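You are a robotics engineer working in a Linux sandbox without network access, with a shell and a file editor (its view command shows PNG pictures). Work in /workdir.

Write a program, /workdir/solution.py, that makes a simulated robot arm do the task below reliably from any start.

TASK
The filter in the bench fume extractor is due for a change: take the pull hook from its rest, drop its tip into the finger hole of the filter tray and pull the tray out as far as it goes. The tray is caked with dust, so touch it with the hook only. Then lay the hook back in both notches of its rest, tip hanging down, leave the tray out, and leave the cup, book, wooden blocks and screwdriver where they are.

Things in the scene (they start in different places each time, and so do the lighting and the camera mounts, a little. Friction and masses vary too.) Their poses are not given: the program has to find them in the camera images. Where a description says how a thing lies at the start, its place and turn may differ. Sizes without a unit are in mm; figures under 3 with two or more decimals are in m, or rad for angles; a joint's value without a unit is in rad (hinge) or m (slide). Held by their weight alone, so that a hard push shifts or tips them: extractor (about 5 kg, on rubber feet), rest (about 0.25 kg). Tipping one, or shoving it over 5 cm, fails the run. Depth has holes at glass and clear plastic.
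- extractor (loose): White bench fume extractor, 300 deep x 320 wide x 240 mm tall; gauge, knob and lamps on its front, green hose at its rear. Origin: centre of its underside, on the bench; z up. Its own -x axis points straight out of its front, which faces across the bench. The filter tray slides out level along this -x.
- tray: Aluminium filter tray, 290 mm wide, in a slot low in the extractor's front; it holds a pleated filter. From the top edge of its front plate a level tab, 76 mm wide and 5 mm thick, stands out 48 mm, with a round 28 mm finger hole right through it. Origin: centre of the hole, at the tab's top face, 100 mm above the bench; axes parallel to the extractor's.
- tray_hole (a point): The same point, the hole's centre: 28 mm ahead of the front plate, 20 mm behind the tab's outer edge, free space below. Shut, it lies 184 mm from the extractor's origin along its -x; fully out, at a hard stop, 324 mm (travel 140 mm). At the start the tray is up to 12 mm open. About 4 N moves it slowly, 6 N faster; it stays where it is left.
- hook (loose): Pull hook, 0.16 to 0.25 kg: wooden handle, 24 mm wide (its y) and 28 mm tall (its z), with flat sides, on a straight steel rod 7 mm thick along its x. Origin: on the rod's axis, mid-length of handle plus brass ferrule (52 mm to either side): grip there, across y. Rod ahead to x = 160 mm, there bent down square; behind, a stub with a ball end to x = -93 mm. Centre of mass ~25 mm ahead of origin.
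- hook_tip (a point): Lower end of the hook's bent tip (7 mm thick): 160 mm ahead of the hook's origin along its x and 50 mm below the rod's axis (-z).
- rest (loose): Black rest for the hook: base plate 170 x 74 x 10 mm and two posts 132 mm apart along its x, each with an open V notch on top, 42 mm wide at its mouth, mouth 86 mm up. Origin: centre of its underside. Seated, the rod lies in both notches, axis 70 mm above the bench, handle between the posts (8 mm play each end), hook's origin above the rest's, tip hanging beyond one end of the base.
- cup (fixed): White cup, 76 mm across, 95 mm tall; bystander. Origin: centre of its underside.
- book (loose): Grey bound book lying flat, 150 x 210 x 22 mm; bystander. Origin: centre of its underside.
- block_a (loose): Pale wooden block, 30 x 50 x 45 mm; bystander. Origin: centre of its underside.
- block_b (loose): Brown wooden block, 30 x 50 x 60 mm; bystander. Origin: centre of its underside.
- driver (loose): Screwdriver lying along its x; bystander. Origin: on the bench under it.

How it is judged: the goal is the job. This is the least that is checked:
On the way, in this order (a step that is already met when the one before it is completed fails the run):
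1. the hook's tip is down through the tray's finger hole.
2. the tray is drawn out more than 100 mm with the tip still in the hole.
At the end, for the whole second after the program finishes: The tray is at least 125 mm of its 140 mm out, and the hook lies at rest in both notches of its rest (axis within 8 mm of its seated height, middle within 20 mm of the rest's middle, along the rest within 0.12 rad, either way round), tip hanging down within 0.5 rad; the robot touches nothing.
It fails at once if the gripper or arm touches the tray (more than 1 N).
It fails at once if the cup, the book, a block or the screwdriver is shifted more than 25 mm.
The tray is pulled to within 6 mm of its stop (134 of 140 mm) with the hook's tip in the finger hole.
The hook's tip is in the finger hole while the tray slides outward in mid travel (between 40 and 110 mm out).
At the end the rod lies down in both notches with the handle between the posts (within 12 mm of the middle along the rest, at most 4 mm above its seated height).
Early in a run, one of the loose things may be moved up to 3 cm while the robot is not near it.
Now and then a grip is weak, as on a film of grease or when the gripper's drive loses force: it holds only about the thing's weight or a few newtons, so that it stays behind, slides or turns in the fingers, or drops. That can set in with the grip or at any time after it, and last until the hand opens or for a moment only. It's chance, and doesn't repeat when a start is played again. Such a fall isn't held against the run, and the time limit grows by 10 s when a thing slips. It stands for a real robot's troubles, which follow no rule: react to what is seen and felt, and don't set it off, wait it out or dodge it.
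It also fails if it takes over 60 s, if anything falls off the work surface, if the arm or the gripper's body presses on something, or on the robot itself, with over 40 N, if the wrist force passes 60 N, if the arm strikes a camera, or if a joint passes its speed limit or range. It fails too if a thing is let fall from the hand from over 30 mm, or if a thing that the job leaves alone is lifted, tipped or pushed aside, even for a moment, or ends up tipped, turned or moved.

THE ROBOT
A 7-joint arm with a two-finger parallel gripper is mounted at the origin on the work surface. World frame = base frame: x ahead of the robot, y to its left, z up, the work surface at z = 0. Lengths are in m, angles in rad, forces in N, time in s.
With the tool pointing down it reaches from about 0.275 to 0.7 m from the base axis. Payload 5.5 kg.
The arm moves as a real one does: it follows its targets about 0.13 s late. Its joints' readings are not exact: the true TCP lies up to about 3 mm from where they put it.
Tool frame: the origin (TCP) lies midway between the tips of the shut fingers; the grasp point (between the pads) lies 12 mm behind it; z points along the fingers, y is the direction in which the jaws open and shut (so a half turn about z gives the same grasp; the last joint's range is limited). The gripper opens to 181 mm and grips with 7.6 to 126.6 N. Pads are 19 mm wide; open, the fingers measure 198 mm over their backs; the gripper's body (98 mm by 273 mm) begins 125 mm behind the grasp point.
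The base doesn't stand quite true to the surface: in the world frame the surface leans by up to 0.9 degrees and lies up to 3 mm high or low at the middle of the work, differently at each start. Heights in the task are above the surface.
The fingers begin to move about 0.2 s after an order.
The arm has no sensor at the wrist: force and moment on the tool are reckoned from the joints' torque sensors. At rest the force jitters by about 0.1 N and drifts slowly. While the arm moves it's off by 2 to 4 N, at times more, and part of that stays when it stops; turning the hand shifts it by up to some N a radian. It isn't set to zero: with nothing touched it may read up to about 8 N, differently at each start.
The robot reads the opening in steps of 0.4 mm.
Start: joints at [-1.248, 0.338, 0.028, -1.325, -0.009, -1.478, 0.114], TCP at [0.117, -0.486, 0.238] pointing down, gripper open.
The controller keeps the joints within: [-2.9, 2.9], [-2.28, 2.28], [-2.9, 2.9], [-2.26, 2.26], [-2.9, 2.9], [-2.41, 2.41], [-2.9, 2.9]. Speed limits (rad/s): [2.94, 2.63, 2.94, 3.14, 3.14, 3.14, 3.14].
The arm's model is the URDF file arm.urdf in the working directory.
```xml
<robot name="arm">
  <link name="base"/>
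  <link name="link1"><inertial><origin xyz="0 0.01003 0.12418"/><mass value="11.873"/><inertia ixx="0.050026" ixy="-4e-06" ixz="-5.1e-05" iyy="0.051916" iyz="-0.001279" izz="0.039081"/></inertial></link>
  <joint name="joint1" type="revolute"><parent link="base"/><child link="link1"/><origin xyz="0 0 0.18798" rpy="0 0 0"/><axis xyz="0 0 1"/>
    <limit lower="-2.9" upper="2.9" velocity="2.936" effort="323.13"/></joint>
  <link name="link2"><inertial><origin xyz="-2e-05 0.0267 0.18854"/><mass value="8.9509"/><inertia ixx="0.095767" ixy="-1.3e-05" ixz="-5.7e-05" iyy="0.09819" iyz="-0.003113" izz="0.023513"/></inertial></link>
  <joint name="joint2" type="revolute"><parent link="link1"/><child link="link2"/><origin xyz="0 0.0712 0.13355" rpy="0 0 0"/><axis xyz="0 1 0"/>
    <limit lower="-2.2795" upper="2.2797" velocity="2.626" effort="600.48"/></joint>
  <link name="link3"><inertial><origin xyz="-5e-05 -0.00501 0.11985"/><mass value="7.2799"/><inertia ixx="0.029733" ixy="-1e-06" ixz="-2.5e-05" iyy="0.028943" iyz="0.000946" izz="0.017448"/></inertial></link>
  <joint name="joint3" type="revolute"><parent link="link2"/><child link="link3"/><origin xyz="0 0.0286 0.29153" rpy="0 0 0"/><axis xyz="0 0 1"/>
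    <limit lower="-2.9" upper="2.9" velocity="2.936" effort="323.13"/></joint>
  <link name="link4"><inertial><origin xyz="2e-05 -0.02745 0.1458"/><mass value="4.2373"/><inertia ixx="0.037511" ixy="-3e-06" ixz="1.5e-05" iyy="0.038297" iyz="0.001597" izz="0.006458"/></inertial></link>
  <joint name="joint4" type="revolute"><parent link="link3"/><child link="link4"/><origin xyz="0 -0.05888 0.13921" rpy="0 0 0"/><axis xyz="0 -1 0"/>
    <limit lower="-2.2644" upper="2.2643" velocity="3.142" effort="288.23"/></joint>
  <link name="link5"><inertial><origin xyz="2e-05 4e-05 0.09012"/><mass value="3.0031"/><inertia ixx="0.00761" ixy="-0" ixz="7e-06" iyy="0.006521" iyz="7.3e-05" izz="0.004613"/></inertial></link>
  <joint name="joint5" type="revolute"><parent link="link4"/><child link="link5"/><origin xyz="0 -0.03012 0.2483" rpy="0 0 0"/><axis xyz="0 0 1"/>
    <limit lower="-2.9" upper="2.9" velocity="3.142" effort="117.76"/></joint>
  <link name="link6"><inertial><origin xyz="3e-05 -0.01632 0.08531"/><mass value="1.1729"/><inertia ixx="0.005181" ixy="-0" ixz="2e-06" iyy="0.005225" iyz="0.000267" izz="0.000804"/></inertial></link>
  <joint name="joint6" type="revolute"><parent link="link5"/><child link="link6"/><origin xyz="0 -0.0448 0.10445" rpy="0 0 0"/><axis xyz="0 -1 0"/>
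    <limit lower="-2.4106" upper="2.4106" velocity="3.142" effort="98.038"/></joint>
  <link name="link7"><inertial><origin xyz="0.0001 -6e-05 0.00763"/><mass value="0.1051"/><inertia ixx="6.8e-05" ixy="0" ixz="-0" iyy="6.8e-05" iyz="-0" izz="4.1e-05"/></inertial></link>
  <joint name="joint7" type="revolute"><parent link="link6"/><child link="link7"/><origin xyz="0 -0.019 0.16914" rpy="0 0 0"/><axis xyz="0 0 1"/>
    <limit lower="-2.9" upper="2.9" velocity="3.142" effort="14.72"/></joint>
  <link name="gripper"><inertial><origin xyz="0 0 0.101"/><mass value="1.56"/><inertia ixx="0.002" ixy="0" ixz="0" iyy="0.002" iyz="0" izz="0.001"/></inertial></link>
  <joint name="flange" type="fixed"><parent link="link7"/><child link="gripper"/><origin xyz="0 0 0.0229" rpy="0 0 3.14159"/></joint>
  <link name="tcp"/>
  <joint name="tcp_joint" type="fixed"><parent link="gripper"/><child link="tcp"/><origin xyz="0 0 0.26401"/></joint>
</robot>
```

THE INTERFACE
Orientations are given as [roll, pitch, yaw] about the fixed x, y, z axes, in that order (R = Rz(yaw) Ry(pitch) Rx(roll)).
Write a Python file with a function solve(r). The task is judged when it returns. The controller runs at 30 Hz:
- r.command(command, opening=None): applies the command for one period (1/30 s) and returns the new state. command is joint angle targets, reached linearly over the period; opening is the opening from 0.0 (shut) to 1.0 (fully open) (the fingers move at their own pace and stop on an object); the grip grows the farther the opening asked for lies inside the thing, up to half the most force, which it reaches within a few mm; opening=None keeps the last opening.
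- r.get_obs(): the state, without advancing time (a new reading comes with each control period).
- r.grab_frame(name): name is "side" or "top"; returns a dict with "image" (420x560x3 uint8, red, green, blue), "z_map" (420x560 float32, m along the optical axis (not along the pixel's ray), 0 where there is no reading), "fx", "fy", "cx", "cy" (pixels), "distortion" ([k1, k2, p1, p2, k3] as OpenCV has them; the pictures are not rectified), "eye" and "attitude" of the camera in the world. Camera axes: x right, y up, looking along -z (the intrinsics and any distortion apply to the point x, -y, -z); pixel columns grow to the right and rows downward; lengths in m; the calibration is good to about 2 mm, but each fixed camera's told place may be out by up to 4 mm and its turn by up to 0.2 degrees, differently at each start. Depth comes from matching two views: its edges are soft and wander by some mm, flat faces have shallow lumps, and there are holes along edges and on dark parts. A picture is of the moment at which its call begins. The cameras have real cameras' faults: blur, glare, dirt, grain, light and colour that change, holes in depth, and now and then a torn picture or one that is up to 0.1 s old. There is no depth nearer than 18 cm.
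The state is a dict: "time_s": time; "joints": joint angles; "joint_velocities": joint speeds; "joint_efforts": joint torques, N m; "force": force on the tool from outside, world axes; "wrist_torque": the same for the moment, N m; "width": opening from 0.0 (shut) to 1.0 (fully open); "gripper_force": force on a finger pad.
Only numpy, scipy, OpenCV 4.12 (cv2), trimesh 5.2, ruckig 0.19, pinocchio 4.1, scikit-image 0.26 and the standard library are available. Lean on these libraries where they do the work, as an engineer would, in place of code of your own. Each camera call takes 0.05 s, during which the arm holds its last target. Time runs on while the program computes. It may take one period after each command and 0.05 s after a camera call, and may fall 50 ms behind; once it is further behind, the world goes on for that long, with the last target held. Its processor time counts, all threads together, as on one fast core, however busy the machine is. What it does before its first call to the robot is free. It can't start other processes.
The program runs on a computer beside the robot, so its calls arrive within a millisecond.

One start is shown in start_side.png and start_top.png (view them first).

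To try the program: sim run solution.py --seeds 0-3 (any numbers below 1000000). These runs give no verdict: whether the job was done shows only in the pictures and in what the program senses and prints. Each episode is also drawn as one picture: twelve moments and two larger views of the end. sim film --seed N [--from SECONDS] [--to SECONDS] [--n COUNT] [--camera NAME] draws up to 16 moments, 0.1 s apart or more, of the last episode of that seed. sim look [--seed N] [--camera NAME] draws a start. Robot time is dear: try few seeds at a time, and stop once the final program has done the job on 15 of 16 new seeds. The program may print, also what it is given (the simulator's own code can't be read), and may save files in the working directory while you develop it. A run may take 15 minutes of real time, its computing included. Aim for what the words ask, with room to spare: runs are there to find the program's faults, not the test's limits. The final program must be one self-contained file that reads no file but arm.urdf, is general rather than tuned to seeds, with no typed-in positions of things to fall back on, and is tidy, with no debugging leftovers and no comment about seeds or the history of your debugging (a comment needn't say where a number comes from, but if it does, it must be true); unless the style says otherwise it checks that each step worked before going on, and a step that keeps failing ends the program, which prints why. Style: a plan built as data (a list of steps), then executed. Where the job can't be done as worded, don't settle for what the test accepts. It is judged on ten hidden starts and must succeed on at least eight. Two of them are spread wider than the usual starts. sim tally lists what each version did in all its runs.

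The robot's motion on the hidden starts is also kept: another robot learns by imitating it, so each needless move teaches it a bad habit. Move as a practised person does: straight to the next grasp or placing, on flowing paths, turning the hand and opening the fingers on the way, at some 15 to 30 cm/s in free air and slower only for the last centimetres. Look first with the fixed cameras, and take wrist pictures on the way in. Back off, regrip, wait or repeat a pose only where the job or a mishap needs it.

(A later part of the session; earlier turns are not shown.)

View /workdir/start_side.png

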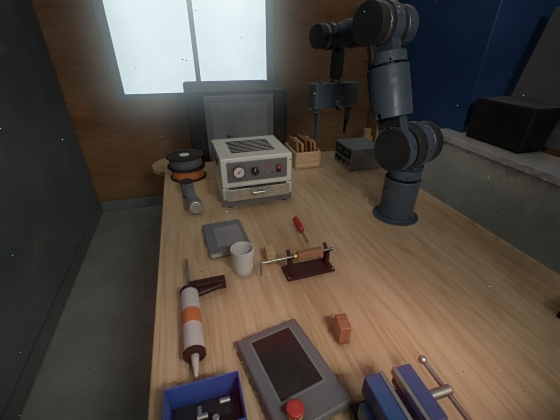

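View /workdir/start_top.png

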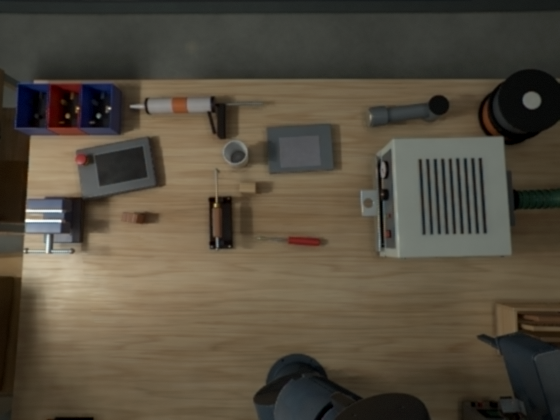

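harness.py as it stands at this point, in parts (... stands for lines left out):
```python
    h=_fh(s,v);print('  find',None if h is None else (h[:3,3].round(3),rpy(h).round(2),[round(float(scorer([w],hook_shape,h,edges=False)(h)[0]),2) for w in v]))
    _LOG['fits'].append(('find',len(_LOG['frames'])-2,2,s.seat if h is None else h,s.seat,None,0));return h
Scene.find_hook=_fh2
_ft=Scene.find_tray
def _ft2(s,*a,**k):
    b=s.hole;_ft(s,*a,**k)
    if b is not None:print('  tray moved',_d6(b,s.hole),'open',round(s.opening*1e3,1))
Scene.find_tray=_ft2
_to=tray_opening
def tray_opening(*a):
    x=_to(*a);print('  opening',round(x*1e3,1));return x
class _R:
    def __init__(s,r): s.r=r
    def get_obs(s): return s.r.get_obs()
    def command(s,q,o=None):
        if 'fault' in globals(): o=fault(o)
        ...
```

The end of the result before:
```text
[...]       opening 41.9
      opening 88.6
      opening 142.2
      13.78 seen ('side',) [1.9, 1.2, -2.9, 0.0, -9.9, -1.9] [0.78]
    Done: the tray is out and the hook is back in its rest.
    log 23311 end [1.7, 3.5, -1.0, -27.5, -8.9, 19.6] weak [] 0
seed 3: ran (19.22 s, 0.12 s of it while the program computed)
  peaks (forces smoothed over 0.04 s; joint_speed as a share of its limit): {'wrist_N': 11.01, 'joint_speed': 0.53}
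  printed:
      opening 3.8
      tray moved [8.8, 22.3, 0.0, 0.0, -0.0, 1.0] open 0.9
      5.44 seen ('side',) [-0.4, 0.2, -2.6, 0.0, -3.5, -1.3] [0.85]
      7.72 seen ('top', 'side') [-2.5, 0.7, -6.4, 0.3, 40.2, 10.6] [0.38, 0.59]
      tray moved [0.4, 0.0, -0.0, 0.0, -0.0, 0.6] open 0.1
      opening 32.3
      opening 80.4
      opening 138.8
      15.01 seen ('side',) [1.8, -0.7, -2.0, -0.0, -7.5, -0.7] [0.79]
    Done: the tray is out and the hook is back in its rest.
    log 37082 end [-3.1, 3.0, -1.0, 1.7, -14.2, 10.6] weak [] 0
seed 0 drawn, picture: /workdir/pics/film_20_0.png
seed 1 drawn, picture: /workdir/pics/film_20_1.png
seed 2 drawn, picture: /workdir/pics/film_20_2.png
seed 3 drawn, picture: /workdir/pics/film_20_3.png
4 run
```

```bash
cd /workdir; python3 plot.py 45602 23311; python3 fits.py 45602 23311 37082; sim film --seed 1 --from 9.5 --to 15 --n 12
```

View /workdir/a.png

View /workdir/b.png

```text
picture: /workdir/pics/part_0_1.png
```

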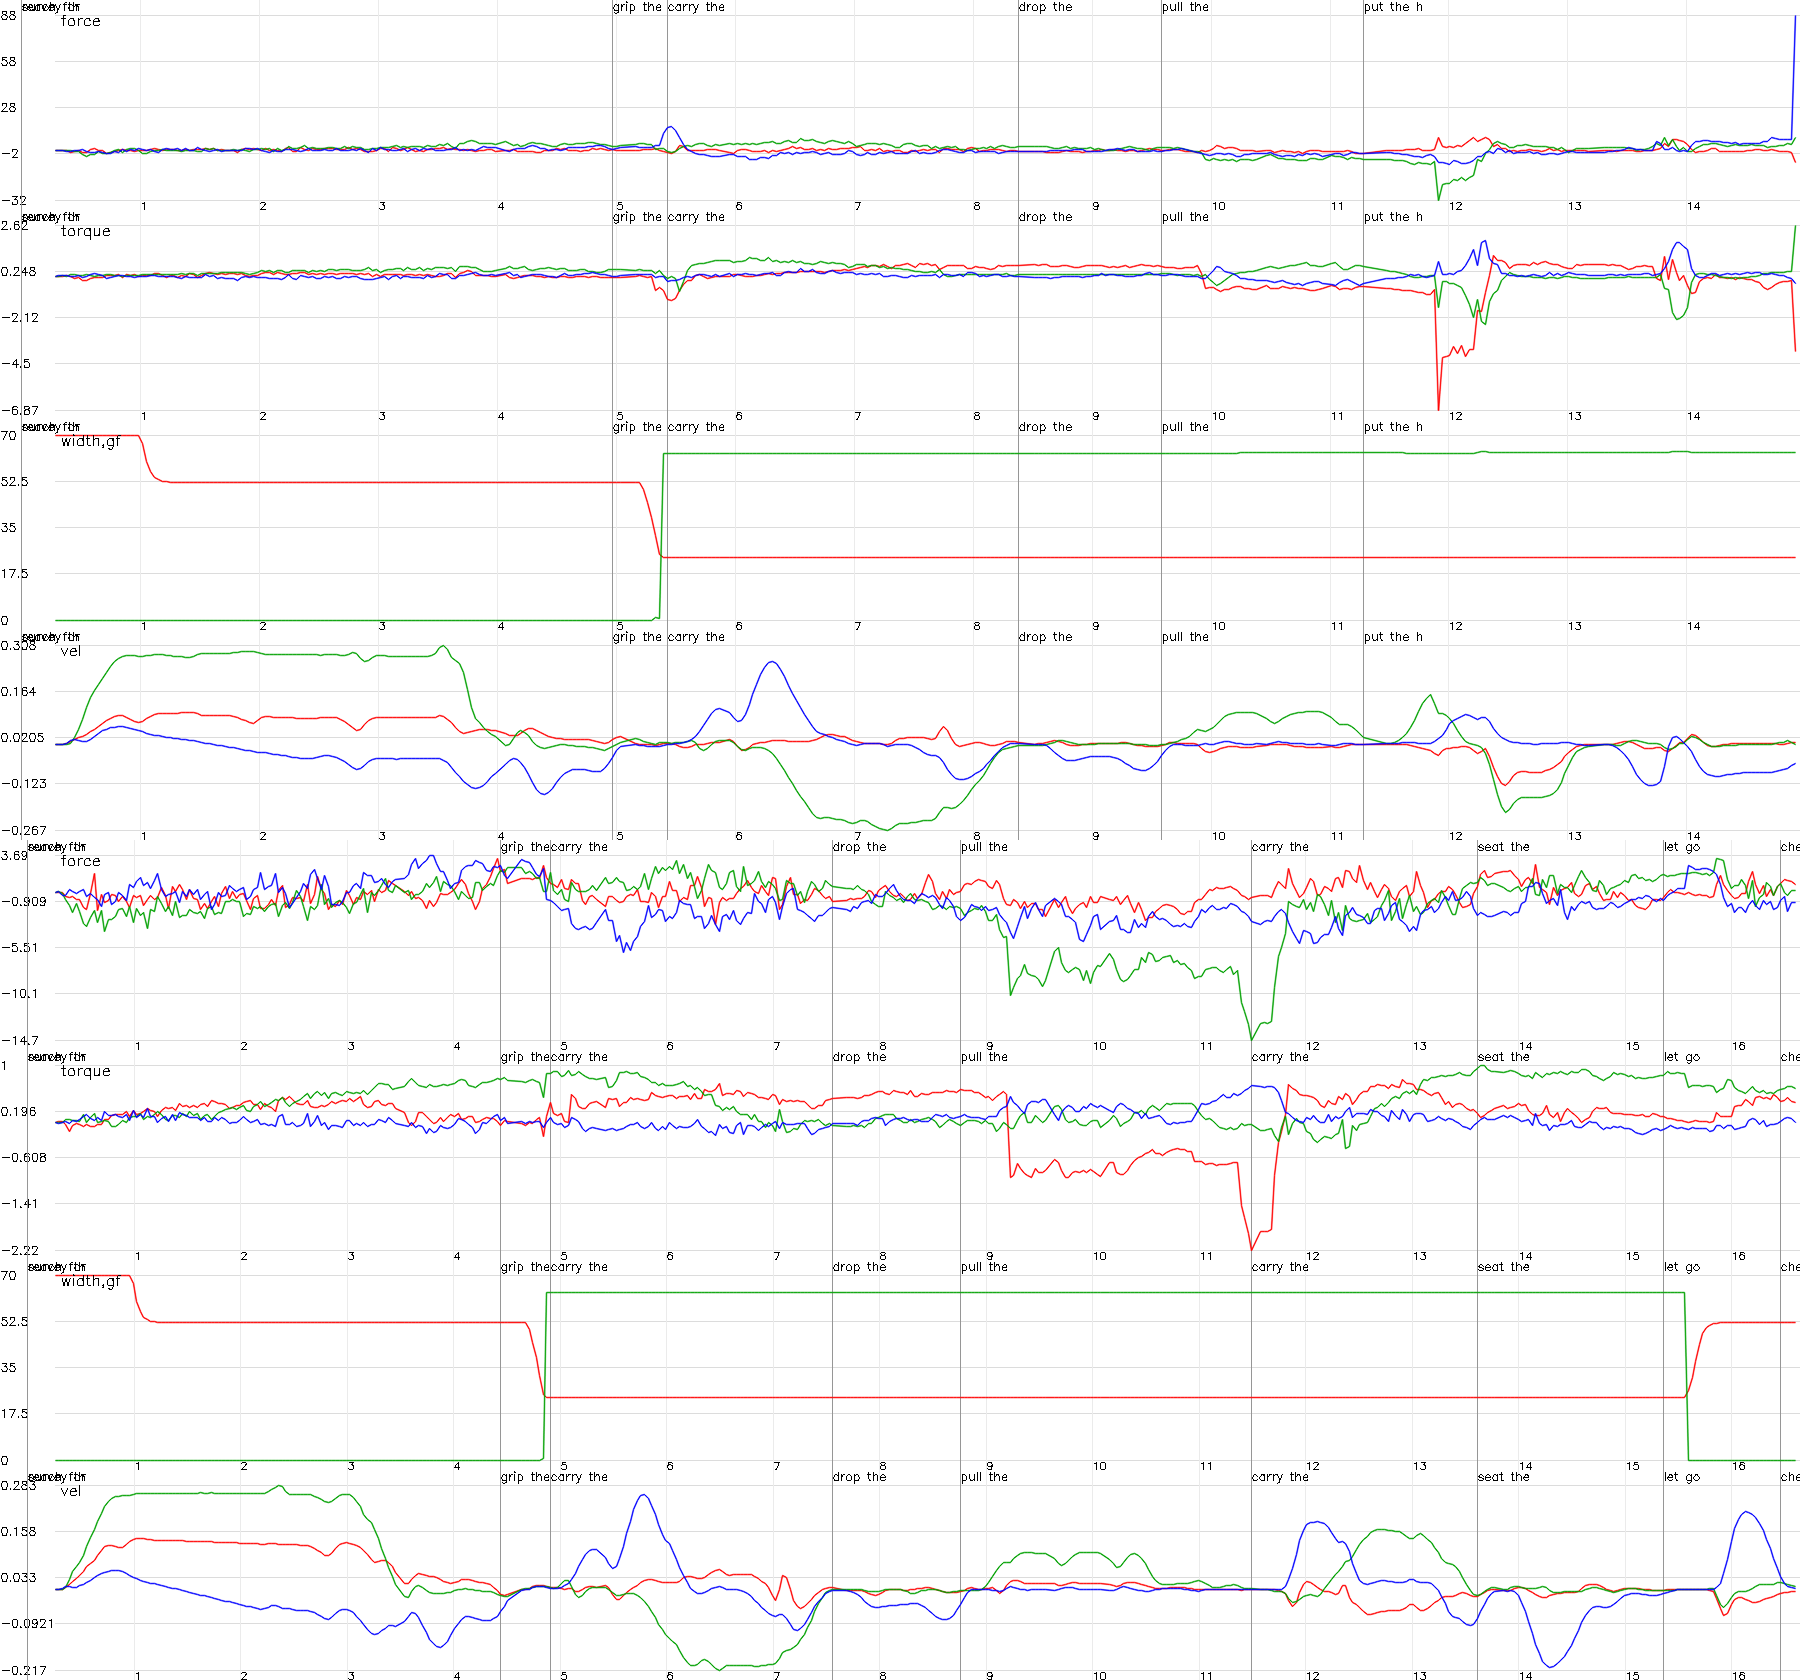

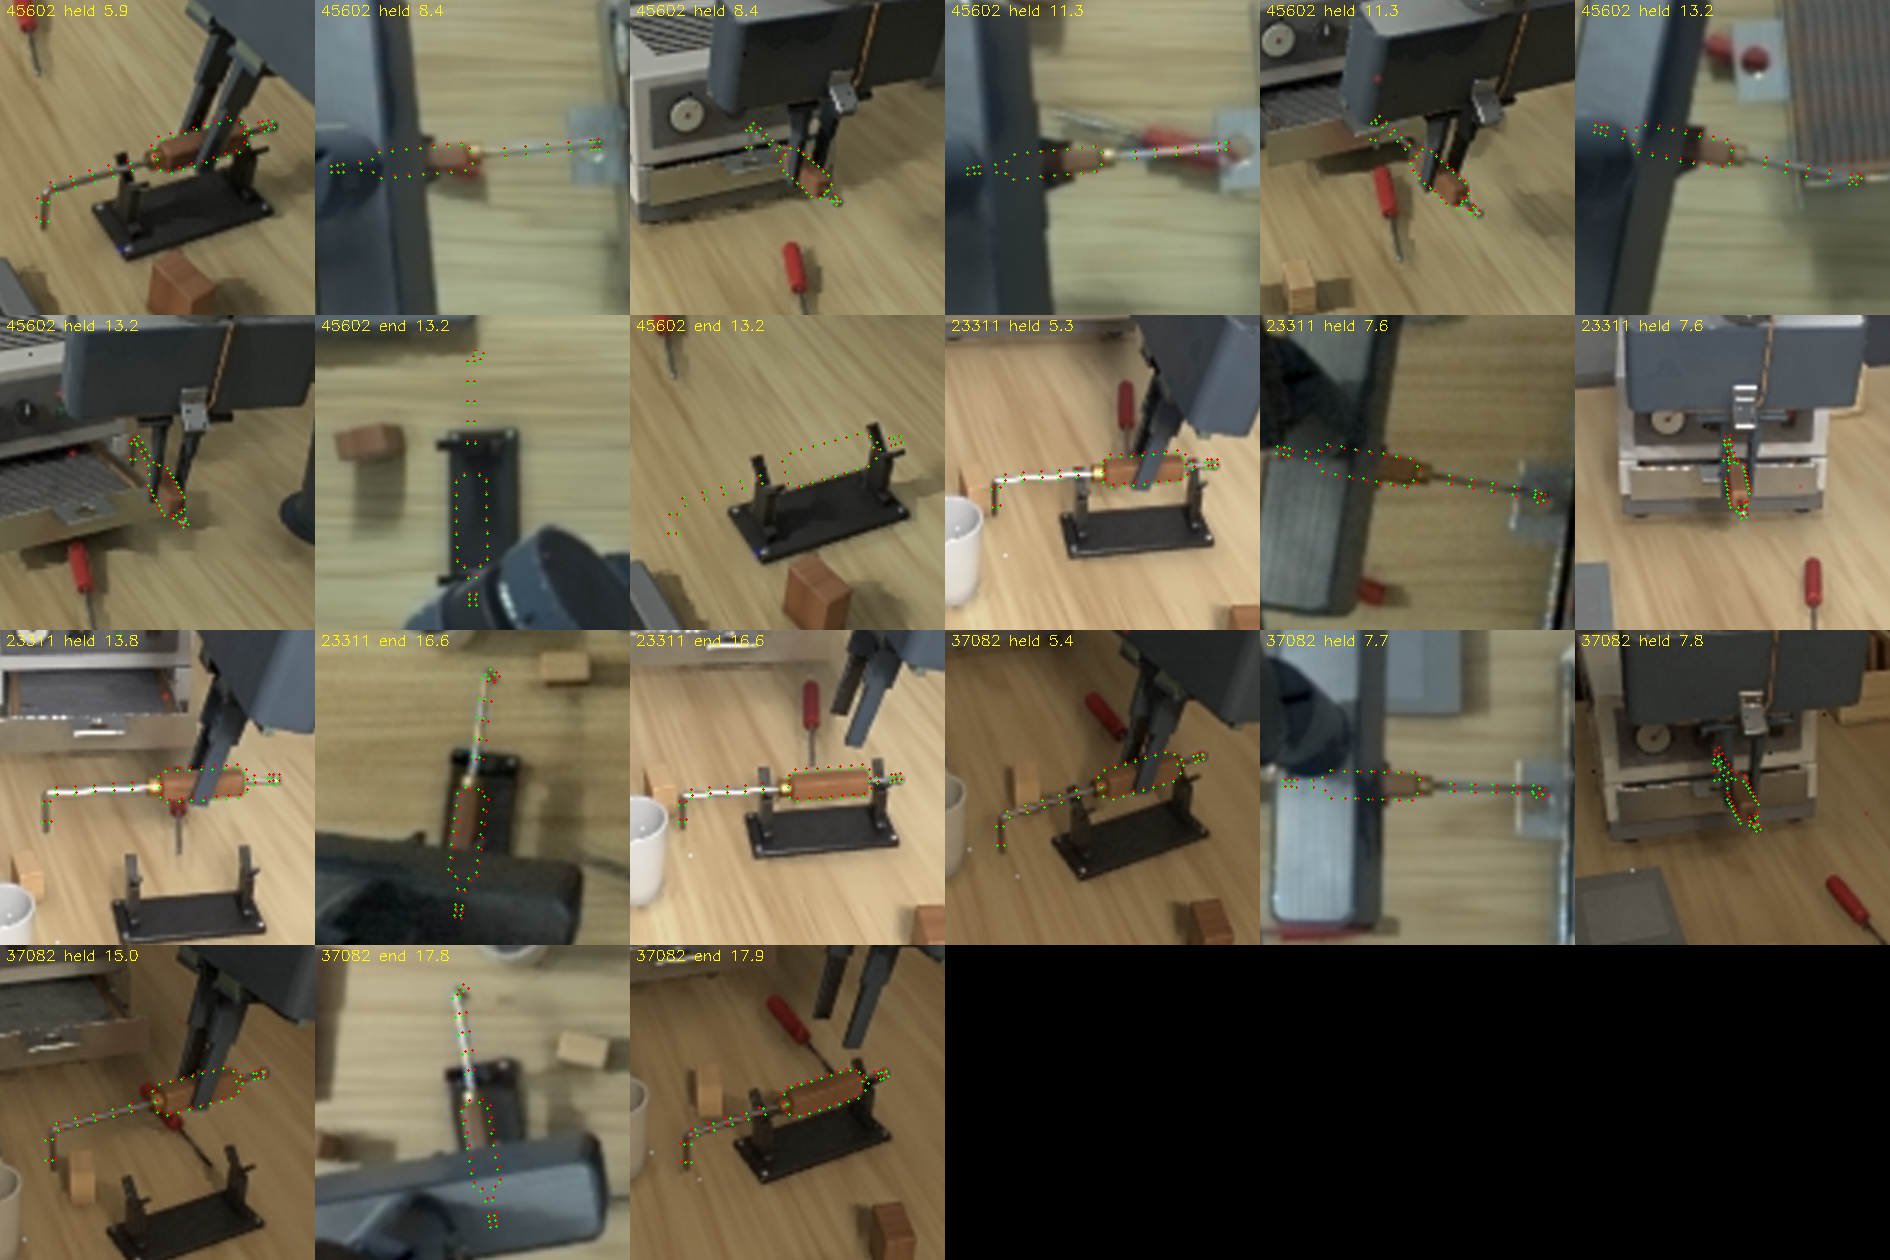

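```bash
cd /workdir; cat > ed.py <<'E'
s=open('solution.py').read()
def rep(a,b):
    global s
    assert s.count(a)==1,(s.count(a),a); s=s.replace(a,b)
def between(a,b,new):
    global s
    i=s.index(a);j=s.index(b,i) if b else len(s);s=s[:i]+new+s[j:]
def save(): open('solution.py','w').write(s)
E
cat > e1.py <<'E'
exec(open('ed.py').read())
rep("HOVER, HOOKED = 0.065, 0.016 ","HOVER, HOOKED = 0.070, 0.020 ")
rep('''class Slipped(Failed):
    """The hook is no longer held as it was."""
''','''class Slipped(Failed):
    """The hook is not held, or does not lie, as it should, and has to be gripped anew."""


class Changed(Failed):
    """A picture taken on the way calls for another path."""
''')
between('def tray_opening(','def reconcile','''def plate_opening(side, extractor):
    """How far the nearly shut tray is out, from the depth of its front plate; NaN if that does not show."""
    x, y, z = side.cloud(extractor).T
    out = HOLE_TO_PLATE - HOLE_SHUT - x
    plate = (np.abs(y) < 0.13) & (np.abs(z - 0.07) < 0.014) & (np.abs(out) < 0.035)
    return np.median(out[plate]) if plate.sum() > 30 else np.nan


''')
rep("-HOLE_SHUT - tray_opening(side, side_box)","-HOLE_SHUT - plate_opening(side, side_box)")
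rep("        self.find_tray([top], 0.006)\n","        self.extractor, self.hole = self.find_tray([top], 0.006)\n")
between('    def find_tray(','    def follow_seated','''    def find_tray(self, tops, opening):
        """Poses of the extractor and the finger hole, allowing for a shift of a few cm since the last look."""
        depth_only = scorer(tops, lid_shape, self.extractor, edges=False)
        rough, _ = search(depth_only, self.extractor, (0.018, 0.018, 0, 0, 0, 0.04))
        extractor, _ = fit(tops, lid_shape, rough, (0.004, 0.004, 0, 0, 0, 0.015))
        near = extractor @ pose((-HOLE_SHUT - opening, 0, TAB_HEIGHT))
        hole, _ = fit(tops, tab_shape, near, (0.006, 0.002, 0, 0, 0, 0), rounds=5)
        if presence(tops, tab_shape, hole) < 0.2:
            raise Failed("the tray's tab is not in sight")
        return extractor, hole

    def follow_tray(self, top):
        """Look for the tab along the tray's travel; returns whether it shows."""
        holes = np.array([self.hole_at(opening) for opening in np.arange(-0.005, TRAVEL + 0.01, 0.002)])
        rough = holes[scorer([top], tab_shape, self.hole, edges=False)(holes).argmax()]
        hole, _ = fit([top], tab_shape, rough, (0.002, 0, 0, 0, 0, 0), count=30, rounds=2)
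        shows = presence([top], tab_shape, hole) > 0.25
        if shows:
            self.hole = hole
        return shows

''')
rep('''def search(score''','''def presence(views, shape, T):
    """How plainly depth and colour show a thing at T in the best of the views: 0.5 or more if all of it shows."""
    return max(scorer([view], shape, T, edges=False)(T)[0] for view in views)


def search(score''')
rep("return hook if max(scorer([view], hook_shape, hook, edges=False)(hook)[0] for view in views) > 0.4 else None","return hook if presence(views, hook_shape, hook) > 0.5 else None")
between('        taken = cv2.medianBlur','        footprint =','''        taken = cv2.medianBlur(self.heights.band(0.014, 1), 3)
        cells = self.heights.points(np.ones_like(taken))[:, :2]
        x, y = ((cells - self.extractor[:2, 3]) @ self.extractor[:2, :2]).T
        taken |= ((x > -HOLE_SHUT - self.opening - 0.06) & (np.abs(y) < BOX_WIDTH / 2 + 0.06)).reshape(taken.shape)
        centres = np.array(list(itertools.product(np.arange(0.2, 0.6, 0.02), np.arange(-0.3, 0.55, 0.02), [0])))
        centres = centres[np.abs(norm(centres, axis=1) - 0.46) < 0.12]
''')
between('    def in_hole(self','    def in_rest','''    def in_hole(self, hook):
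        bend, tip = apply(inv(self.scene.hole) @ hook, [BEND, TIP])
        if not (tip[2] < -0.005 and bend[2] > -0.01):
            return False
        return norm((tip + (bend - tip) * tip[2] / (tip[2] - bend[2]))[:2]) < HOLE_RADIUS + 0.008

''')
rep('''    def hand_for(self, hook):''','''    @property
    def carried(self):
        """The pose that the arm's target gives the hook in the hand."""
        return self.arm.aim @ self.held

    def hand_for(self, hook):''')
between('    def update_held(','    # -- the plan','''    def has_moved(self, seen, slide, turn):
        off = inv(self.held) @ seen
        return abs(pitch_of(off)) > turn or np.hypot(off[0, 3], 0.8 * off[2, 3]) > slide

    def take_as_held(self, seen):
        """The jaws leave the hook free only to slide and turn in the plane between them."""
        self.held = pose(seen[:3, 3] * (1, 0, 1), pitch=pitch_of(seen))

    def allow_for_slip(self, seen, slide, turn):
        """Go on with a hook that has moved a little, once; returns whether it has moved."""
        if not self.has_moved(seen, slide, turn):
            return False
        self.take_as_held(seen)
        self.slips += 1
        x, _, z = inv(self.held)[:3, 3]
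        if self.slips > 2 or abs(pitch_of(self.held) - LEAN) > 0.35 or abs(x) > 0.03 or abs(z) > 0.016:
            raise Slipped("the hook has moved in the fingers")
        return True

''')
between('    def reach_for_hook(','    # -- the recovery','''    def reach_for_hook(self):
        arm, scene = self.arm, self.scene
        hand = self.plan_grasp()
        arm.set_opening(OPEN)
        if distance(arm.aim, hand) < 0.002:
            arm.wait_for(lambda: arm.width > OPEN - 0.012, 1.0)
            return
        far, seated = distance(arm.aim, hand) > 0.3, self.in_rest(self.hook)

        def approach(hand):
            return [Via(hand @ pose(0.035 * UP), BRISK), Via(hand @ pose(0.015 * UP), 0.1 if seated else SLOW),
                    Via(hand, 0.08 if seated else 0.02)]

        def look_again():
            hook = scene.follow_seated(scene.view("side"), self.hook)
            if hook is not self.hook:
                self.hook = hook
                raise Changed("the hook has been moved")

        vias = [Via(hand @ pose(0.14 * UP), FAST, 0.06), *approach(hand)]
        if distance(arm.aim, hand) < 0.12:
            vias[0] = Via(hand @ pose(0.07 * UP), BRISK, 0.03)
        if far:     # rise over the extractor's corner, and ease off for the second look
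            vias[:1] = [Via(at_height(blend(arm.aim, hand, 0.3), BOX_HEIGHT + 0.06), FAST, 0.25), vias[0],
                        Via(hand @ pose(0.07 * UP), 0.12)]
        bump = partial(arm.jolt, UP, 9)
        try:
            bumped = arm.move(vias, bump, once(lambda: far and seated and distance(arm.aim, hand) < 0.08, look_again))
        except Changed:
            hand = self.plan_grasp()
            bumped = arm.move([Via(hand @ pose(0.045 * UP), BRISK, 0.01), *approach(hand)], bump)
        if bumped and distance(arm.pose, hand) > 0.008:
            arm.move([Via(arm.aim @ pose(0.085 * UP), BRISK)])
            raise Slipped("the fingers met something on the way to the handle")

    def grip_hook(self):
        """While the fingers close, look whether the extractor has been moved."""
        arm, scene = self.arm, self.scene
        arm.tick()
        arm.set_opening(0.0)
        arm.tick()
        if not self.tray_out and self.in_rest(self.hook):
            scene.extractor, scene.hole = scene.find_tray([scene.view("top"), scene.view("top")], scene.opening)
        firm = arm.wait_for(lambda: arm.recent("gripper_force", 2).min() > 40, 0.6)
        if not HANDLE_WIDTH - 0.003 < arm.width < HANDLE_HEIGHT + 0.004:
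            raise Slipped("the fingers have missed the handle")
        if not firm:
            raise Failed("the grip is weak")
        self.take_as_held(inv(arm.pose) @ self.grasp)
        self.slips = 0

    def lift_off(self):
        """The first vias of a carry, and a watcher that sees whether a hook just gripped comes along."""
        start, hand_height = self.carried, self.arm.aim[2, 3]
        up = self.via(at_height(start, max(start[2, 3], CARRY_HEIGHT - 0.01)), FAST, 0.08)
        fresh = distance(start, self.grasp) < 0.01

        def look():
            if self.has_moved(self.see_held_hook("side")[0], 0.013, 0.1):
                raise Slipped("the hook does not come along as it was gripped")

        vias = [self.via(raised(start, 0.032), 0.09), up] if fresh else [up]
        return vias, once(lambda: fresh and self.arm.aim[2, 3] > hand_height + 0.03, look)

    def level_hook(self):
        """Raise the handle of a hook that hangs in the hole."""
        hooked = self.hooked_pose(self.scene.hole)
        self.carry([self.via(raised(blend(self.carried, hooked), 0.004), 0.1, 0.02), self.via(hooked, 0.1)])

    def carry_to_hole(self):
        arm = self.arm
        hover = self.hooked_pose(self.scene.hole, HOVER)
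        if distance(self.carried, hover) < 0.04:
            self.carry([self.via(hover, 0.1)])
        else:
            vias, watcher = self.lift_off()
            vias += [self.via(at_height(hover @ pose((-0.06, 0, 0)), CARRY_HEIGHT - 0.01), FAST, 0.07),
                     self.via(hover, BRISK)]
            if self.carry(vias, lambda: distance(self.carried, hover) < 0.1 and arm.jolt(-hover[:3, 0], 12), watcher):
                raise Slipped("the hook ran into something")
        arm.settle()

    def drop_tip_in(self):
        """Look at the tip over the hole, and lower it along a corrected line."""
        arm, scene = self.arm, self.scene
        seen, (top, _) = self.see_held_hook("top", "side")
        slipped = self.allow_for_slip(seen, 0.009, 0.09)
        with contextlib.suppress(Failed):       # if the hand hides the tab, the earlier sighting stands
            extractor, hole = scene.find_tray([top], scene.opening)
            if distance(hole, scene.hole) > 0.009 or self.misses:
                scene.extractor, scene.hole = extractor, hole
        tip = apply(arm.pose @ seen, TIP)
        error = (tip - apply(arm.pose @ self.held, TIP)) * (1, 1, 0)
        hooked = pose(-error) @ self.hooked_pose(scene.hole)
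        above = raised(hooked, HOVER - HOOKED - 0.01)
        vias = [self.via(above, 0.08, 0.005), self.via(raised(hooked, 0.02), 0.045), self.via(hooked, 0.09)]
        if slipped and apply(inv(scene.hole), tip)[2] < 0.004:      # the tip has sunk: bring it round the tab's edge
            clear = pose(-0.04 * hooked[:3, 0])
            vias[:0] = [Via(clear @ arm.aim, 0.1, 0.01), self.via(clear @ raised(above, 0.012), BRISK, 0.015)]

        def on_tab():
            return -0.012 < apply(inv(scene.hole) @ arm.pose @ self.held, TIP)[2] < 0.007 and arm.jolt(UP, 4.5)

        if self.carry(vias, on_tab):
            self.misses += 1
            raise Failed("the tip landed on the tab")

    def pull_tray(self):
        """Draw the tray out until its stop is felt, glancing twice to see that it follows."""
        arm, scene = self.arm, self.scene
        start, opening, outward = arm.aim, scene.opening, -scene.extractor[:3, 0]
        play = HOLE_RADIUS - ROD_RADIUS
        slack = np.clip(play + apply(inv(scene.hole) @ self.carried, TIP)[0], 0, 2 * play)
        stroke = max(TRAVEL - opening, 0) + slack

        def pulled():
            return (arm.pose[:3, 3] - start[:3, 3]) @ outward

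        def glance():
            expected = opening + pulled() - slack
            if scene.follow_tray(scene.view("top")) and scene.opening < expected - 0.018:
                raise Changed("the tray does not follow the hand")

        def at_stop():
            return arm.jolt(-outward, 4.5 if pulled() > max(stroke - 0.012, slack + 0.006) else 14)

        legs = ((slack + 0.003, 0.05), (stroke - 0.009, 0.1), (stroke + 0.018, CREEP))
        vias = [Via(pose(way * outward) @ start, speed) for way, speed in legs if 0 < way <= legs[1][0] or speed == CREEP]
        stopped = False
        with contextlib.suppress(Changed):
            stopped = self.carry(vias, at_stop, *(once(lambda way=way: pulled() > way, glance) for way in (0.042, 0.09)))
        if not scene.follow_tray(scene.view("top")) and stopped:
            scene.hole = scene.hole_at(min(opening + pulled() - slack, TRAVEL))
        self.tray_out = scene.opening > TRAVEL - (0.012 if stopped else 0.003)
        if not stopped or not self.tray_out:
            arm.settle()
            self.allow_for_slip(self.see_held_hook("top", "side")[0], 0.009, 0.09)
        if not self.tray_out:
            raise Failed(f"the tray is only {1000 * scene.opening:.0f} mm out")

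    def seat_pose(self):
        """Where to put the hook in the rest; one that is on its side is turned as far upright as the hand can."""
        for limit in (0.75, 0.6, 0.45):
            seat = self.scene.seat @ pose(roll=-np.clip(self.roll, -limit, limit))
            if not self.roll or self.arm.reaches(self.hand_for(at_height(seat, CARRY_HEIGHT))):
                break
        return seat

    def lay_hook_in_rest(self):
        """Unhook, carry the hook over the rest, glance at how it is held, and lower it into the notches."""
        arm, seat = self.arm, self.seat_pose()
        over = at_height(seat, CARRY_HEIGHT - 0.035)

        def height():
            return (arm.pose @ self.held)[2, 3] - seat[2, 3]

        def descent():
            return [self.via(raised(seat, 0.06), 0.25, 0.03), self.via(raised(seat, 0.022), BRISK),
                    self.via(raised(seat, 0.007), SLOW), self.via(raised(seat, 0.001), CREEP)]

        def landed():
            return height() < 0.05 and distance(self.carried, seat) < 0.06 and arm.jolt(UP, 6)

        def glance():
            if self.has_moved(self.see_held_hook("side")[0], 0.007, 0.045):
                raise Changed("the hook seems to have moved in the fingers")

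        if self.in_hole(self.carried):
            eased = self.carried @ pose((0.006, 0, 0))
            vias, watchers = [self.via(eased, SLOW, 0.005), self.via(raised(eased, 0.035), BRISK),
                              self.via(at_height(eased, CARRY_HEIGHT - 0.015), FAST, 0.04)], []
        else:
            vias, *watchers = self.lift_off()
        vias += [self.via(at_height(seat, CARRY_HEIGHT), FAST, 0.032), self.via(over, 0.08)]
        try:
            early = self.carry(vias + descent(), landed, once(lambda: distance(self.carried, over) < 0.005, glance), *watchers)
        except Changed:
            self.allow_for_slip(self.see_held_hook("side")[0], 0.005, 0.035)
            early = self.carry(descent(), landed)
        if early and height() > 0.009:
            raise Failed("the hook met the rest too early")

    def let_go(self):
        arm = self.arm
        width = arm.width
        arm.set_opening(OPEN)
        arm.wait_for(lambda: arm.width > min(max(width, HANDLE_WIDTH) + 0.012, OPEN - 0.002), 1.0)
        self.held = None
        arm.move([Via(arm.aim @ pose(0.085 * UP), 0.2)])
        arm.settle()

    def check_result(self):
        scene = self.scene
        views = scene.views()
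        self.hook, _ = fit(views, hook_shape, scene.seat, (0.004, 0.003, 0.002, 0.2, 0.02, 0.02), rounds=5)
        scene.follow_rest(views)
        if presence(views, hook_shape, self.hook) < 0.5 or not self.in_rest(self.hook) or abs(rpy(self.hook)[0]) > 0.35:
            raise Slipped("the hook does not lie in both notches with its tip down")
        if scene.follow_tray(views[0]) and scene.opening < TRAVEL - 0.012:
            self.tray_out = False
        if not self.tray_out:
            raise Failed("the tray is not out yet")

''')
rep("import itertools\n","import contextlib\nimport itertools\n")
rep("        self.tray_out = False\n\n    # -- where","        self.misses = 0         # times its tip has missed the hole\n        self.tray_out = False\n\n    # -- where")
rep('''    def find_hook(self, views):''','''    def follow_rest(self, views):
        """Allow for the rest having been nudged."""
        self.rest, _ = fit(views, rest_shape, self.rest, (0.005, 0.005, 0, 0, 0, 0.03), caution=0.01)

    def find_hook(self, views):''')
between('    def put_hook_down(','# ---------------------------------------------------------------- the plan\n','''    def put_hook_down(self):
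        """Give a badly held hook something to lie on, so that it can be gripped anew."""
        arm, scene = self.arm, self.scene
        arm.settle()
        hook = self.look_at_slipped_hook()
        if hook is None:
            return
        from_seat = inv(scene.seat) @ hook
        if self.in_hole(hook):      # the rod rests on the tab's edge while the handle goes down to the bench
            edge = scene.hole @ pose((-HOLE_TO_EDGE, 0, ROD_RADIUS))
            along = pose(apply(inv(hook), edge[:3, 3]) * (-1, 0, 0))
            self.lower_through([edge @ pose(pitch=pitch) @ along for pitch in np.linspace(-0.1, -0.4, 5)])
        elif (np.abs(from_seat[:3, 3]) < (0.03, 0.012, 0.055)).all() and abs(pitch_of(from_seat)) < 0.8:
            place = scene.seat @ pose((np.clip(from_seat[0, 3], -0.003, 0.003), 0, 0.004))
            self.lower_through([blend(hook, place, 0.7), place])
        else:
            self.lay_on_bench(hook)

    def look_at_slipped_hook(self):
        """The hook's pose, or None if it has left the hand."""
        if self.arm.width < 0.003:
            return None
        seen, (top, _) = self.see_held_hook("top", "side")
        self.scene.follow_tray(top)
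        self.take_as_held(seen)
        return self.arm.pose @ self.held

    def lower_through(self, hooks, most_lean=0.7):
        """Lead the hook through poses, letting it turn in the fingers where the hand can lean no farther."""
        arm = self.arm
        floor = apply(self.scene.bench, arm.aim[:3, 3] * (1, 1, 0))[2] + 0.024
        for lean in (most_lean, 0.4, 0.0):
            hands = []
            for hand in map(self.hand_for, hooks):
                pitch = pitch_of(pose(yaw=-heading(hand)) @ hand)
                hand = pose(hand[:3, 3], 0, np.clip(pitch, -lean, 0.2), heading(hand))
                hands.append(at_height(hand, max(hand[2, 3], floor)))
            vias = [Via(hand, 0.08, 0.015) for hand in hands[:-1]] + [Via(hands[-1], 0.02)]
            if arm.joint_path(vias) is not None:
                break
        arm.move(vias, arm.feeler(UP, 20))

    def lay_on_bench(self, hook):
        """Take the hook to a free place, stand it on its tip there, and lower the handle about the tip."""
        arm, scene = self.arm, self.scene
        place = scene.free_place(hook)
        hang = arm.aim[2, 3] - apply(hook, [BEND, TIP])[:, 2].min()
        height = max(arm.aim[2, 3], hang + 0.1)
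        by_tray = norm(apply(inv(scene.hole) @ hook, TIP)) < 0.1
        clear = pose(-0.05 * by_tray * scene.hole[:3, 0]) @ arm.aim
        for lean in np.minimum((0.8, 0.55, 0.3), max(pitch_of(self.held), 0.0)):
            over = at_height(place @ pose((0.06, 0, 0), pitch=-lean), height)
            vias = [Via(clear, 0.1, 0.02), Via(at_height(clear, height), BRISK, 0.04), Via(over, 0.2)]
            if arm.joint_path(vias) is not None:
                break
        arm.move(vias, lambda: arm.width < 0.003 or arm.jolt(-scene.hole[:3, 0] * -1, 12))
        arm.settle()
        hook = self.look_at_slipped_hook()
        if hook is None:
            return
        gap = apply(inv(scene.bench) @ hook, [BEND, TIP])[:, 2].min()
        touch = raised(arm.aim, -gap)
        arm.move([Via(raised(touch, 0.012), 0.12), Via(raised(touch, -0.004), CREEP)], partial(arm.jolt, UP, 6))
        if distance(arm.aim, touch) > 0.025:
            raise Slipped("the hook met something above the bench")
        hook = self.carried
        foot = pose(apply(hook, TIP), yaw=heading(hook))
        arc = [foot @ pose(pitch=pitch) @ pose(-TIP) for pitch in np.linspace(pitch_of(inv(foot) @ hook), -0.02, 6)[1:]]
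        arc.append(foot @ pose(pitch=-0.13) @ pose(-TIP))
        self.lower_through([at_height(T, min(T[2, 3], hook[2, 3])) for T in arc], lean)

    def find_hook(self):
        arm, scene = self.arm, self.scene
        views = scene.views()
        hook = scene.find_hook(views)
        if hook is None:        # the arm is in the cameras' way
            bearing = np.arctan2(arm.aim[1, 3], arm.aim[0, 3])
            turn = 0.8 if bearing < 0.25 else -0.8
            aside = pose(yaw=bearing + turn) @ pose((0.36, 0, BOX_HEIGHT + 0.08), yaw=heading(arm.aim) - bearing)
            arm.move([Via(at_height(arm.aim, aside[2, 3]), FAST, 0.08), Via(aside, FAST)])
            views = scene.views()
            hook = scene.find_hook(views)
        if hook is None:
            raise Slipped("the hook is not in sight")
        self.hook = hook
        scene.follow_rest(views)
        scene.follow_tray(views[0])


''')
rep("arm.jolt(-scene.hole[:3, 0] * -1, 12)","arm.jolt(scene.hole[:3, 0], 12)")
between('@dataclass\nclass Step','def solve','''@dataclass
class Step:
    name: str
    action: Callable
    needed: Callable = lambda job: True


def empty_handed(job):
    return job.held is None


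def to_pull(job):
    """The tray is not out yet and the hook is held tip down; one that lay on its side goes to the rest first."""
    return not job.tray_out and not job.roll


def to_hook_in(job):
    return to_pull(job) and not job.in_hole(job.carried)


def hangs_in_hole(job):
    return job.in_hole(job.carried) and rpy(job.carried)[1] < -0.12


PLAN = [
    Step("survey the bench", Job.survey, lambda job: job.hook is None),
    Step("reach for the hook", Job.reach_for_hook, empty_handed),
    Step("grip the hook", Job.grip_hook, empty_handed),
    Step("level the hook", Job.level_hook, hangs_in_hole),
    Step("carry the hook to the hole", Job.carry_to_hole, to_hook_in),
    Step("drop the tip in", Job.drop_tip_in, to_hook_in),
    Step("pull the tray out", Job.pull_tray, to_pull),
    Step("lay the hook in its rest", Job.lay_hook_in_rest),
    Step("let go", Job.let_go),
    Step("check the result", Job.check_result),
]

RECOVERY = [
    Step("put the hook down", Job.put_hook_down, lambda job: not empty_handed(job)),
    Step("let go", Job.let_go, lambda job: job.arm.width < OPEN - 0.015),
    Step("find the hook", Job.find_hook),
]

TRIES = 4


def execute(job):
    """Run the steps that are needed. After a failure the plan is gone through again, after a slip the recovery first."""
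    queue, failures = deque(PLAN), Counter()
    while queue:
        step = queue.popleft()
        try:
            if step.needed(job):
                step.action(job)
        except Failed as why:
            failures[step.name] += 1
            print(f"{job.arm.state['time_s']:.1f} s, {step.name}: {why}")
            if failures[step.name] == TRIES:
                print(f"Giving up: '{step.name}' keeps failing.")
                return
            queue = deque(RECOVERY + PLAN if isinstance(why, Slipped) or step in RECOVERY else PLAN)
    print("Done: the tray is out and the hook is back in its rest.")


''')
rep("execute(Job(r, arm), PLAN)","execute(Job(r, arm))")
save()
h=open('harness.py').read()
i=h.index('_ft=Scene');j=h.index('class _R')
h=h[:i]+'''_ft=Scene.find_tray
def _ft2(s,*a,**k):
    b=s.hole;e,h=_ft(s,*a,**k)
    if b is not None:print('  tray moved',_d6(b,h),'lid',_d6(s.extractor,e)[:2],'open',round((-HOLE_SHUT-(inv(e)@h)[0,3])*1e3,1),round(float(presence(a[0],tab_shape,h)),2))
    return e,h
Scene.find_tray=_ft2
_to=Scene.follow_tray
def _to2(s,t):
    x=_to(s,t);print('  opening',x,round(s.opening*1e3,1),round(float(presence([t],tab_shape,s.hole)),2),end=';');return x
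Scene.follow_tray=_to2
'''+h[j:]
open('harness.py','w').write(h)
E
python3 e1.py; cat solution.py harness.py > dev.py; sim run dev.py --seeds 4-11
```

```text
seed 4: ran (18.2 s, 0.13 s of it while the program computed)
  peaks (forces smoothed over 0.04 s; joint_speed as a share of its limit): {'wrist_N': 11.4, 'joint_speed': 0.4}
  printed:
      tray moved [5.8, 19.5, 0.0, -0.0, -0.0, -0.7] lid [5.3, 19.6] open 6.1 0.58
      5.48 seen ('side',) [-0.1, 0.6, -3.3, -0.0, 0.7, -1.0] [0.76]
      8.20 seen ('top', 'side') [1.7, 0.5, -1.4, -0.0, 8.5, -0.4] [0.33, 0.51]
      tray moved [1.0, 0.9, -0.0, 0.0, 0.0, -3.6] lid [0.2, 0.6] open 5.2 0.5
      opening True 40.7 0.52;  opening True 90.5 0.5;  opening True 137.5 0.43;  14.12 seen ('side',) [-0.4, -0.9, -1.7, -0.0, -1.1, -0.3] [0.77]
      opening True 137.6 0.53;Done: the tray is out and the hook is back in its rest.
    log 57719 end [0.5, 1.2, -1.7, 15.9, -12.0, 7.5] weak [] 0
seed 5: ran (18.62 s, 0.12 s of it while the program computed)
  peaks (forces smoothed over 0.04 s; joint_speed as a share of its limit): {'wrist_N': 9.89, 'joint_speed': 0.33}
  printed:
      tray moved [-5.7, -28.0, -0.0, -0.0, 0.0, -0.2] lid [-9.3, -26.9] open -5.3 0.53
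      6.27 seen ('side',) [1.9, -1.1, -2.3, -0.0, 10.9, -0.1] [0.83]
      8.78 seen ('top', 'side') [0.0, 1.7, -3.1, 0.0, 1.6, 0.3] [0.42, 0.58]
      tray moved [-3.2, 1.8, -0.0, 0.0, 0.0, -1.6] lid [0.1, -0.2] open -2.0 0.48
      opening True 21.0 0.51;  opening True 74.3 0.56;  opening True 134.7 0.49;  14.60 seen ('side',) [2.2, -1.6, 0.8, -0.0, 2.4, -0.3] [0.93]
      opening True 134.2 0.48;Done: the tray is out and the hook is back in its rest.
    log 33618 end [2.1, 0.4, -2.4, -34.5, -9.2, -1.1] weak [] 0
seed 6: ran (16.88 s, 0.18 s of it while the program computed)
  peaks (forces smoothed over 0.04 s; joint_speed as a share of its limit): {'wrist_N': 12.79, 'joint_speed': 0.43}
  printed:
      tray moved [-1.7, 23.8, -0.0, 0.0, 0.0, -2.2] lid [-1.8, 23.3] open 7.1 0.58
      5.38 seen ('side',) [-1.1, 1.2, -2.8, -0.0, 8.8, 0.1] [0.82]
      7.60 seen ('top', 'side') [-1.2, 0.3, -2.9, -0.0, 15.0, 2.6] [0.44, 0.65]
      tray moved [1.4, -0.1, -0.0, 0.0, 0.0, -0.3] lid [-0.1, 0.2] open 5.6 0.52
      opening True 41.0 0.61;  opening True 89.0 0.57;  opening True 137.8 0.53;  12.82 seen ('side',) [-0.0, 1.9, -2.6, 0.0, -4.5, -0.8] [0.81]
      opening True 137.0 0.53;Done: the tray is out and the hook is back in its rest.
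    log 38967 end [-2.5, -0.0, -1.3, -65.7, -11.7, 10.2] weak [] 0
seed 7: ran (17.32 s, 0.15 s of it while the program computed)
  peaks (forces smoothed over 0.04 s; joint_speed as a share of its limit): {'wrist_N': 9.87, 'joint_speed': 0.55}
  printed:
      tray moved [8.3, -12.8, 0.0, 0.0, -0.0, -2.7] lid [9.2, -13.6] open 2.7 0.58
      5.37 seen ('side',) [-0.6, 0.3, -3.5, -0.0, 6.8, -0.9] [0.75]
      7.68 seen ('top', 'side') [-0.9, 0.2, -2.0, 0.0, 1.0, 2.2] [0.36, 0.55]
      tray moved [-0.4, -0.3, 0.0, -0.0, 0.0, 0.7] lid [-0.1, 1.1] open 3.0 0.48
      opening True 35.0 0.5;  opening True 81.9 0.6;  opening True 136.3 0.45;  13.27 seen ('side',) [0.7, -2.2, 0.4, 0.0, -1.4, -0.3] [0.72]
      opening True 140.1 0.51;Done: the tray is out and the hook is back in its rest.
    log 7213 end [1.3, 1.1, -2.6, 126.2, -16.9, -8.9] weak [] 0
seed 8: ran (17.2 s, 0.13 s of it while the program computed)
  peaks (forces smoothed over 0.04 s; joint_speed as a share of its limit): {'wrist_N': 13.74, 'joint_speed': 0.38}
  printed:
      tray moved [-1.3, 15.4, 0.0, 0.0, -0.0, -0.5] lid [-2.0, 14.5] open 8.7 0.59
      5.28 seen ('side',) [1.4, -1.8, -2.7, -0.0, 10.3, -1.6] [0.73]
      7.47 seen ('top', 'side') [-2.0, 0.2, -2.2, 0.0, 1.2, 2.1] [0.32, 0.52]
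      tray moved [-0.3, -0.6, -0.0, 0.0, 0.0, -4.3] lid [-0.0, 1.3] open 9.0 0.43
      opening True 36.5 0.56;  opening True 85.5 0.54;  opening True 139.2 0.45;  13.18 seen ('side',) [1.7, -3.7, 1.7, -0.0, 0.8, -0.4] [0.7]
      opening True 138.8 0.55;Done: the tray is out and the hook is back in its rest.
    log 35977 end [-0.4, 0.3, -1.1, 88.3, 2.0, -7.0] weak [] 0
seed 9: ran (19.01 s, 0.14 s of it while the program computed)
  peaks (forces smoothed over 0.04 s; joint_speed as a share of its limit): {'wrist_N': 13.95, 'joint_speed': 0.31}
  printed:
      tray moved [-8.4, 18.7, 0.0, -0.0, -0.0, -3.3] lid [-6.0, 18.8] open 9.8 0.61
      5.79 seen ('side',) [0.1, 1.2, -2.9, 0.0, 2.4, -1.6] [0.85]
      8.84 seen ('top', 'side') [-0.1, 3.3, -1.8, -0.0, -4.6, 2.5] [0.31, 0.55]
      tray moved [-0.9, -0.8, 0.0, 0.0, -0.0, 7.9] lid [-0.4, 0.2] open 10.3 0.46
      opening True 45.9 0.58;  opening True 93.3 0.57;  opening True 140.3 0.54;  14.96 seen ('side',) [0.2, 0.4, -2.9, -0.0, 3.6, -2.1] [0.83]
      opening True 137.5 0.6;Done: the tray is out and the hook is back in its rest.
    log 55344 end [2.0, 0.9, -2.0, -1.4, -4.0, -27.4] weak [] 0
seed 10: ran (18.52 s, 0.11 s of it while the program computed)
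  peaks (forces smoothed over 0.04 s; joint_speed as a share of its limit): {'wrist_N': 11.24, 'joint_speed': 0.42}
  printed:
      tray moved [19.9, 7.6, 0.0, 0.0, -0.0, 0.4] lid [19.3, 8.9] open 8.3 0.59
      5.39 seen ('side',) [0.1, 0.8, -2.9, -0.0, 1.5, -0.7] [0.84]
      7.88 seen ('top', 'side') [-7.7, 1.0, -1.6, 0.9, -104.5, -12.1] [0.3, 0.74]
      tray moved [4.3, 0.9, 0.0, 0.0, 0.0, -0.7] lid [0.2, 0.5] open 4.1 0.47
      opening True 36.6 0.53;  opening True 86.0 0.53;  opening True 138.9 0.53;  14.03 seen ('side',) [7.8, -0.3, -0.1, -0.8, 100.0, -12.4] [0.8]
      14.41 seen ('side',) [6.9, 1.5, -1.2, -0.7, 116.4, -9.2] [0.87]
      opening True 139.5 0.55;Done: the tray is out and the hook is back in its rest.
    log 38266 end [1.1, -0.4, -3.9, 69.7, -17.6, -10.2] weak [] 0
seed 11: ran (1.56 s, 0.16 s of it while the program computed)
  peaks (forces smoothed over 0.04 s; joint_speed as a share of its limit): {'wrist_N': 0.04, 'joint_speed': 0.0}
  printed:
    0.0 s, reach for the hook: the path leaves the arm's reach
    0.0 s, reach for the hook: the path leaves the arm's reach
    0.0 s, reach for the hook: the path leaves the arm's reach
    0.0 s, reach for the hook: the path leaves the arm's reach
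    Giving up: 'reach for the hook' keeps failing.
    log 34586 end [1.6, -0.0, -0.0, -0.0, -0.0, -0.0] weak [] 0
seed 4 drawn, picture: /workdir/pics/film_28_4.png
seed 5 drawn, picture: /workdir/pics/film_28_5.png
seed 6 drawn, picture: /workdir/pics/film_28_6.png
seed 7 drawn, picture: /workdir/pics/film_28_7.png
seed 8 drawn, picture: /workdir/pics/film_28_8.png
seed 9 drawn, picture: /workdir/pics/film_28_9.png
seed 10 drawn, picture: /workdir/pics/film_28_10.png
8 run
```

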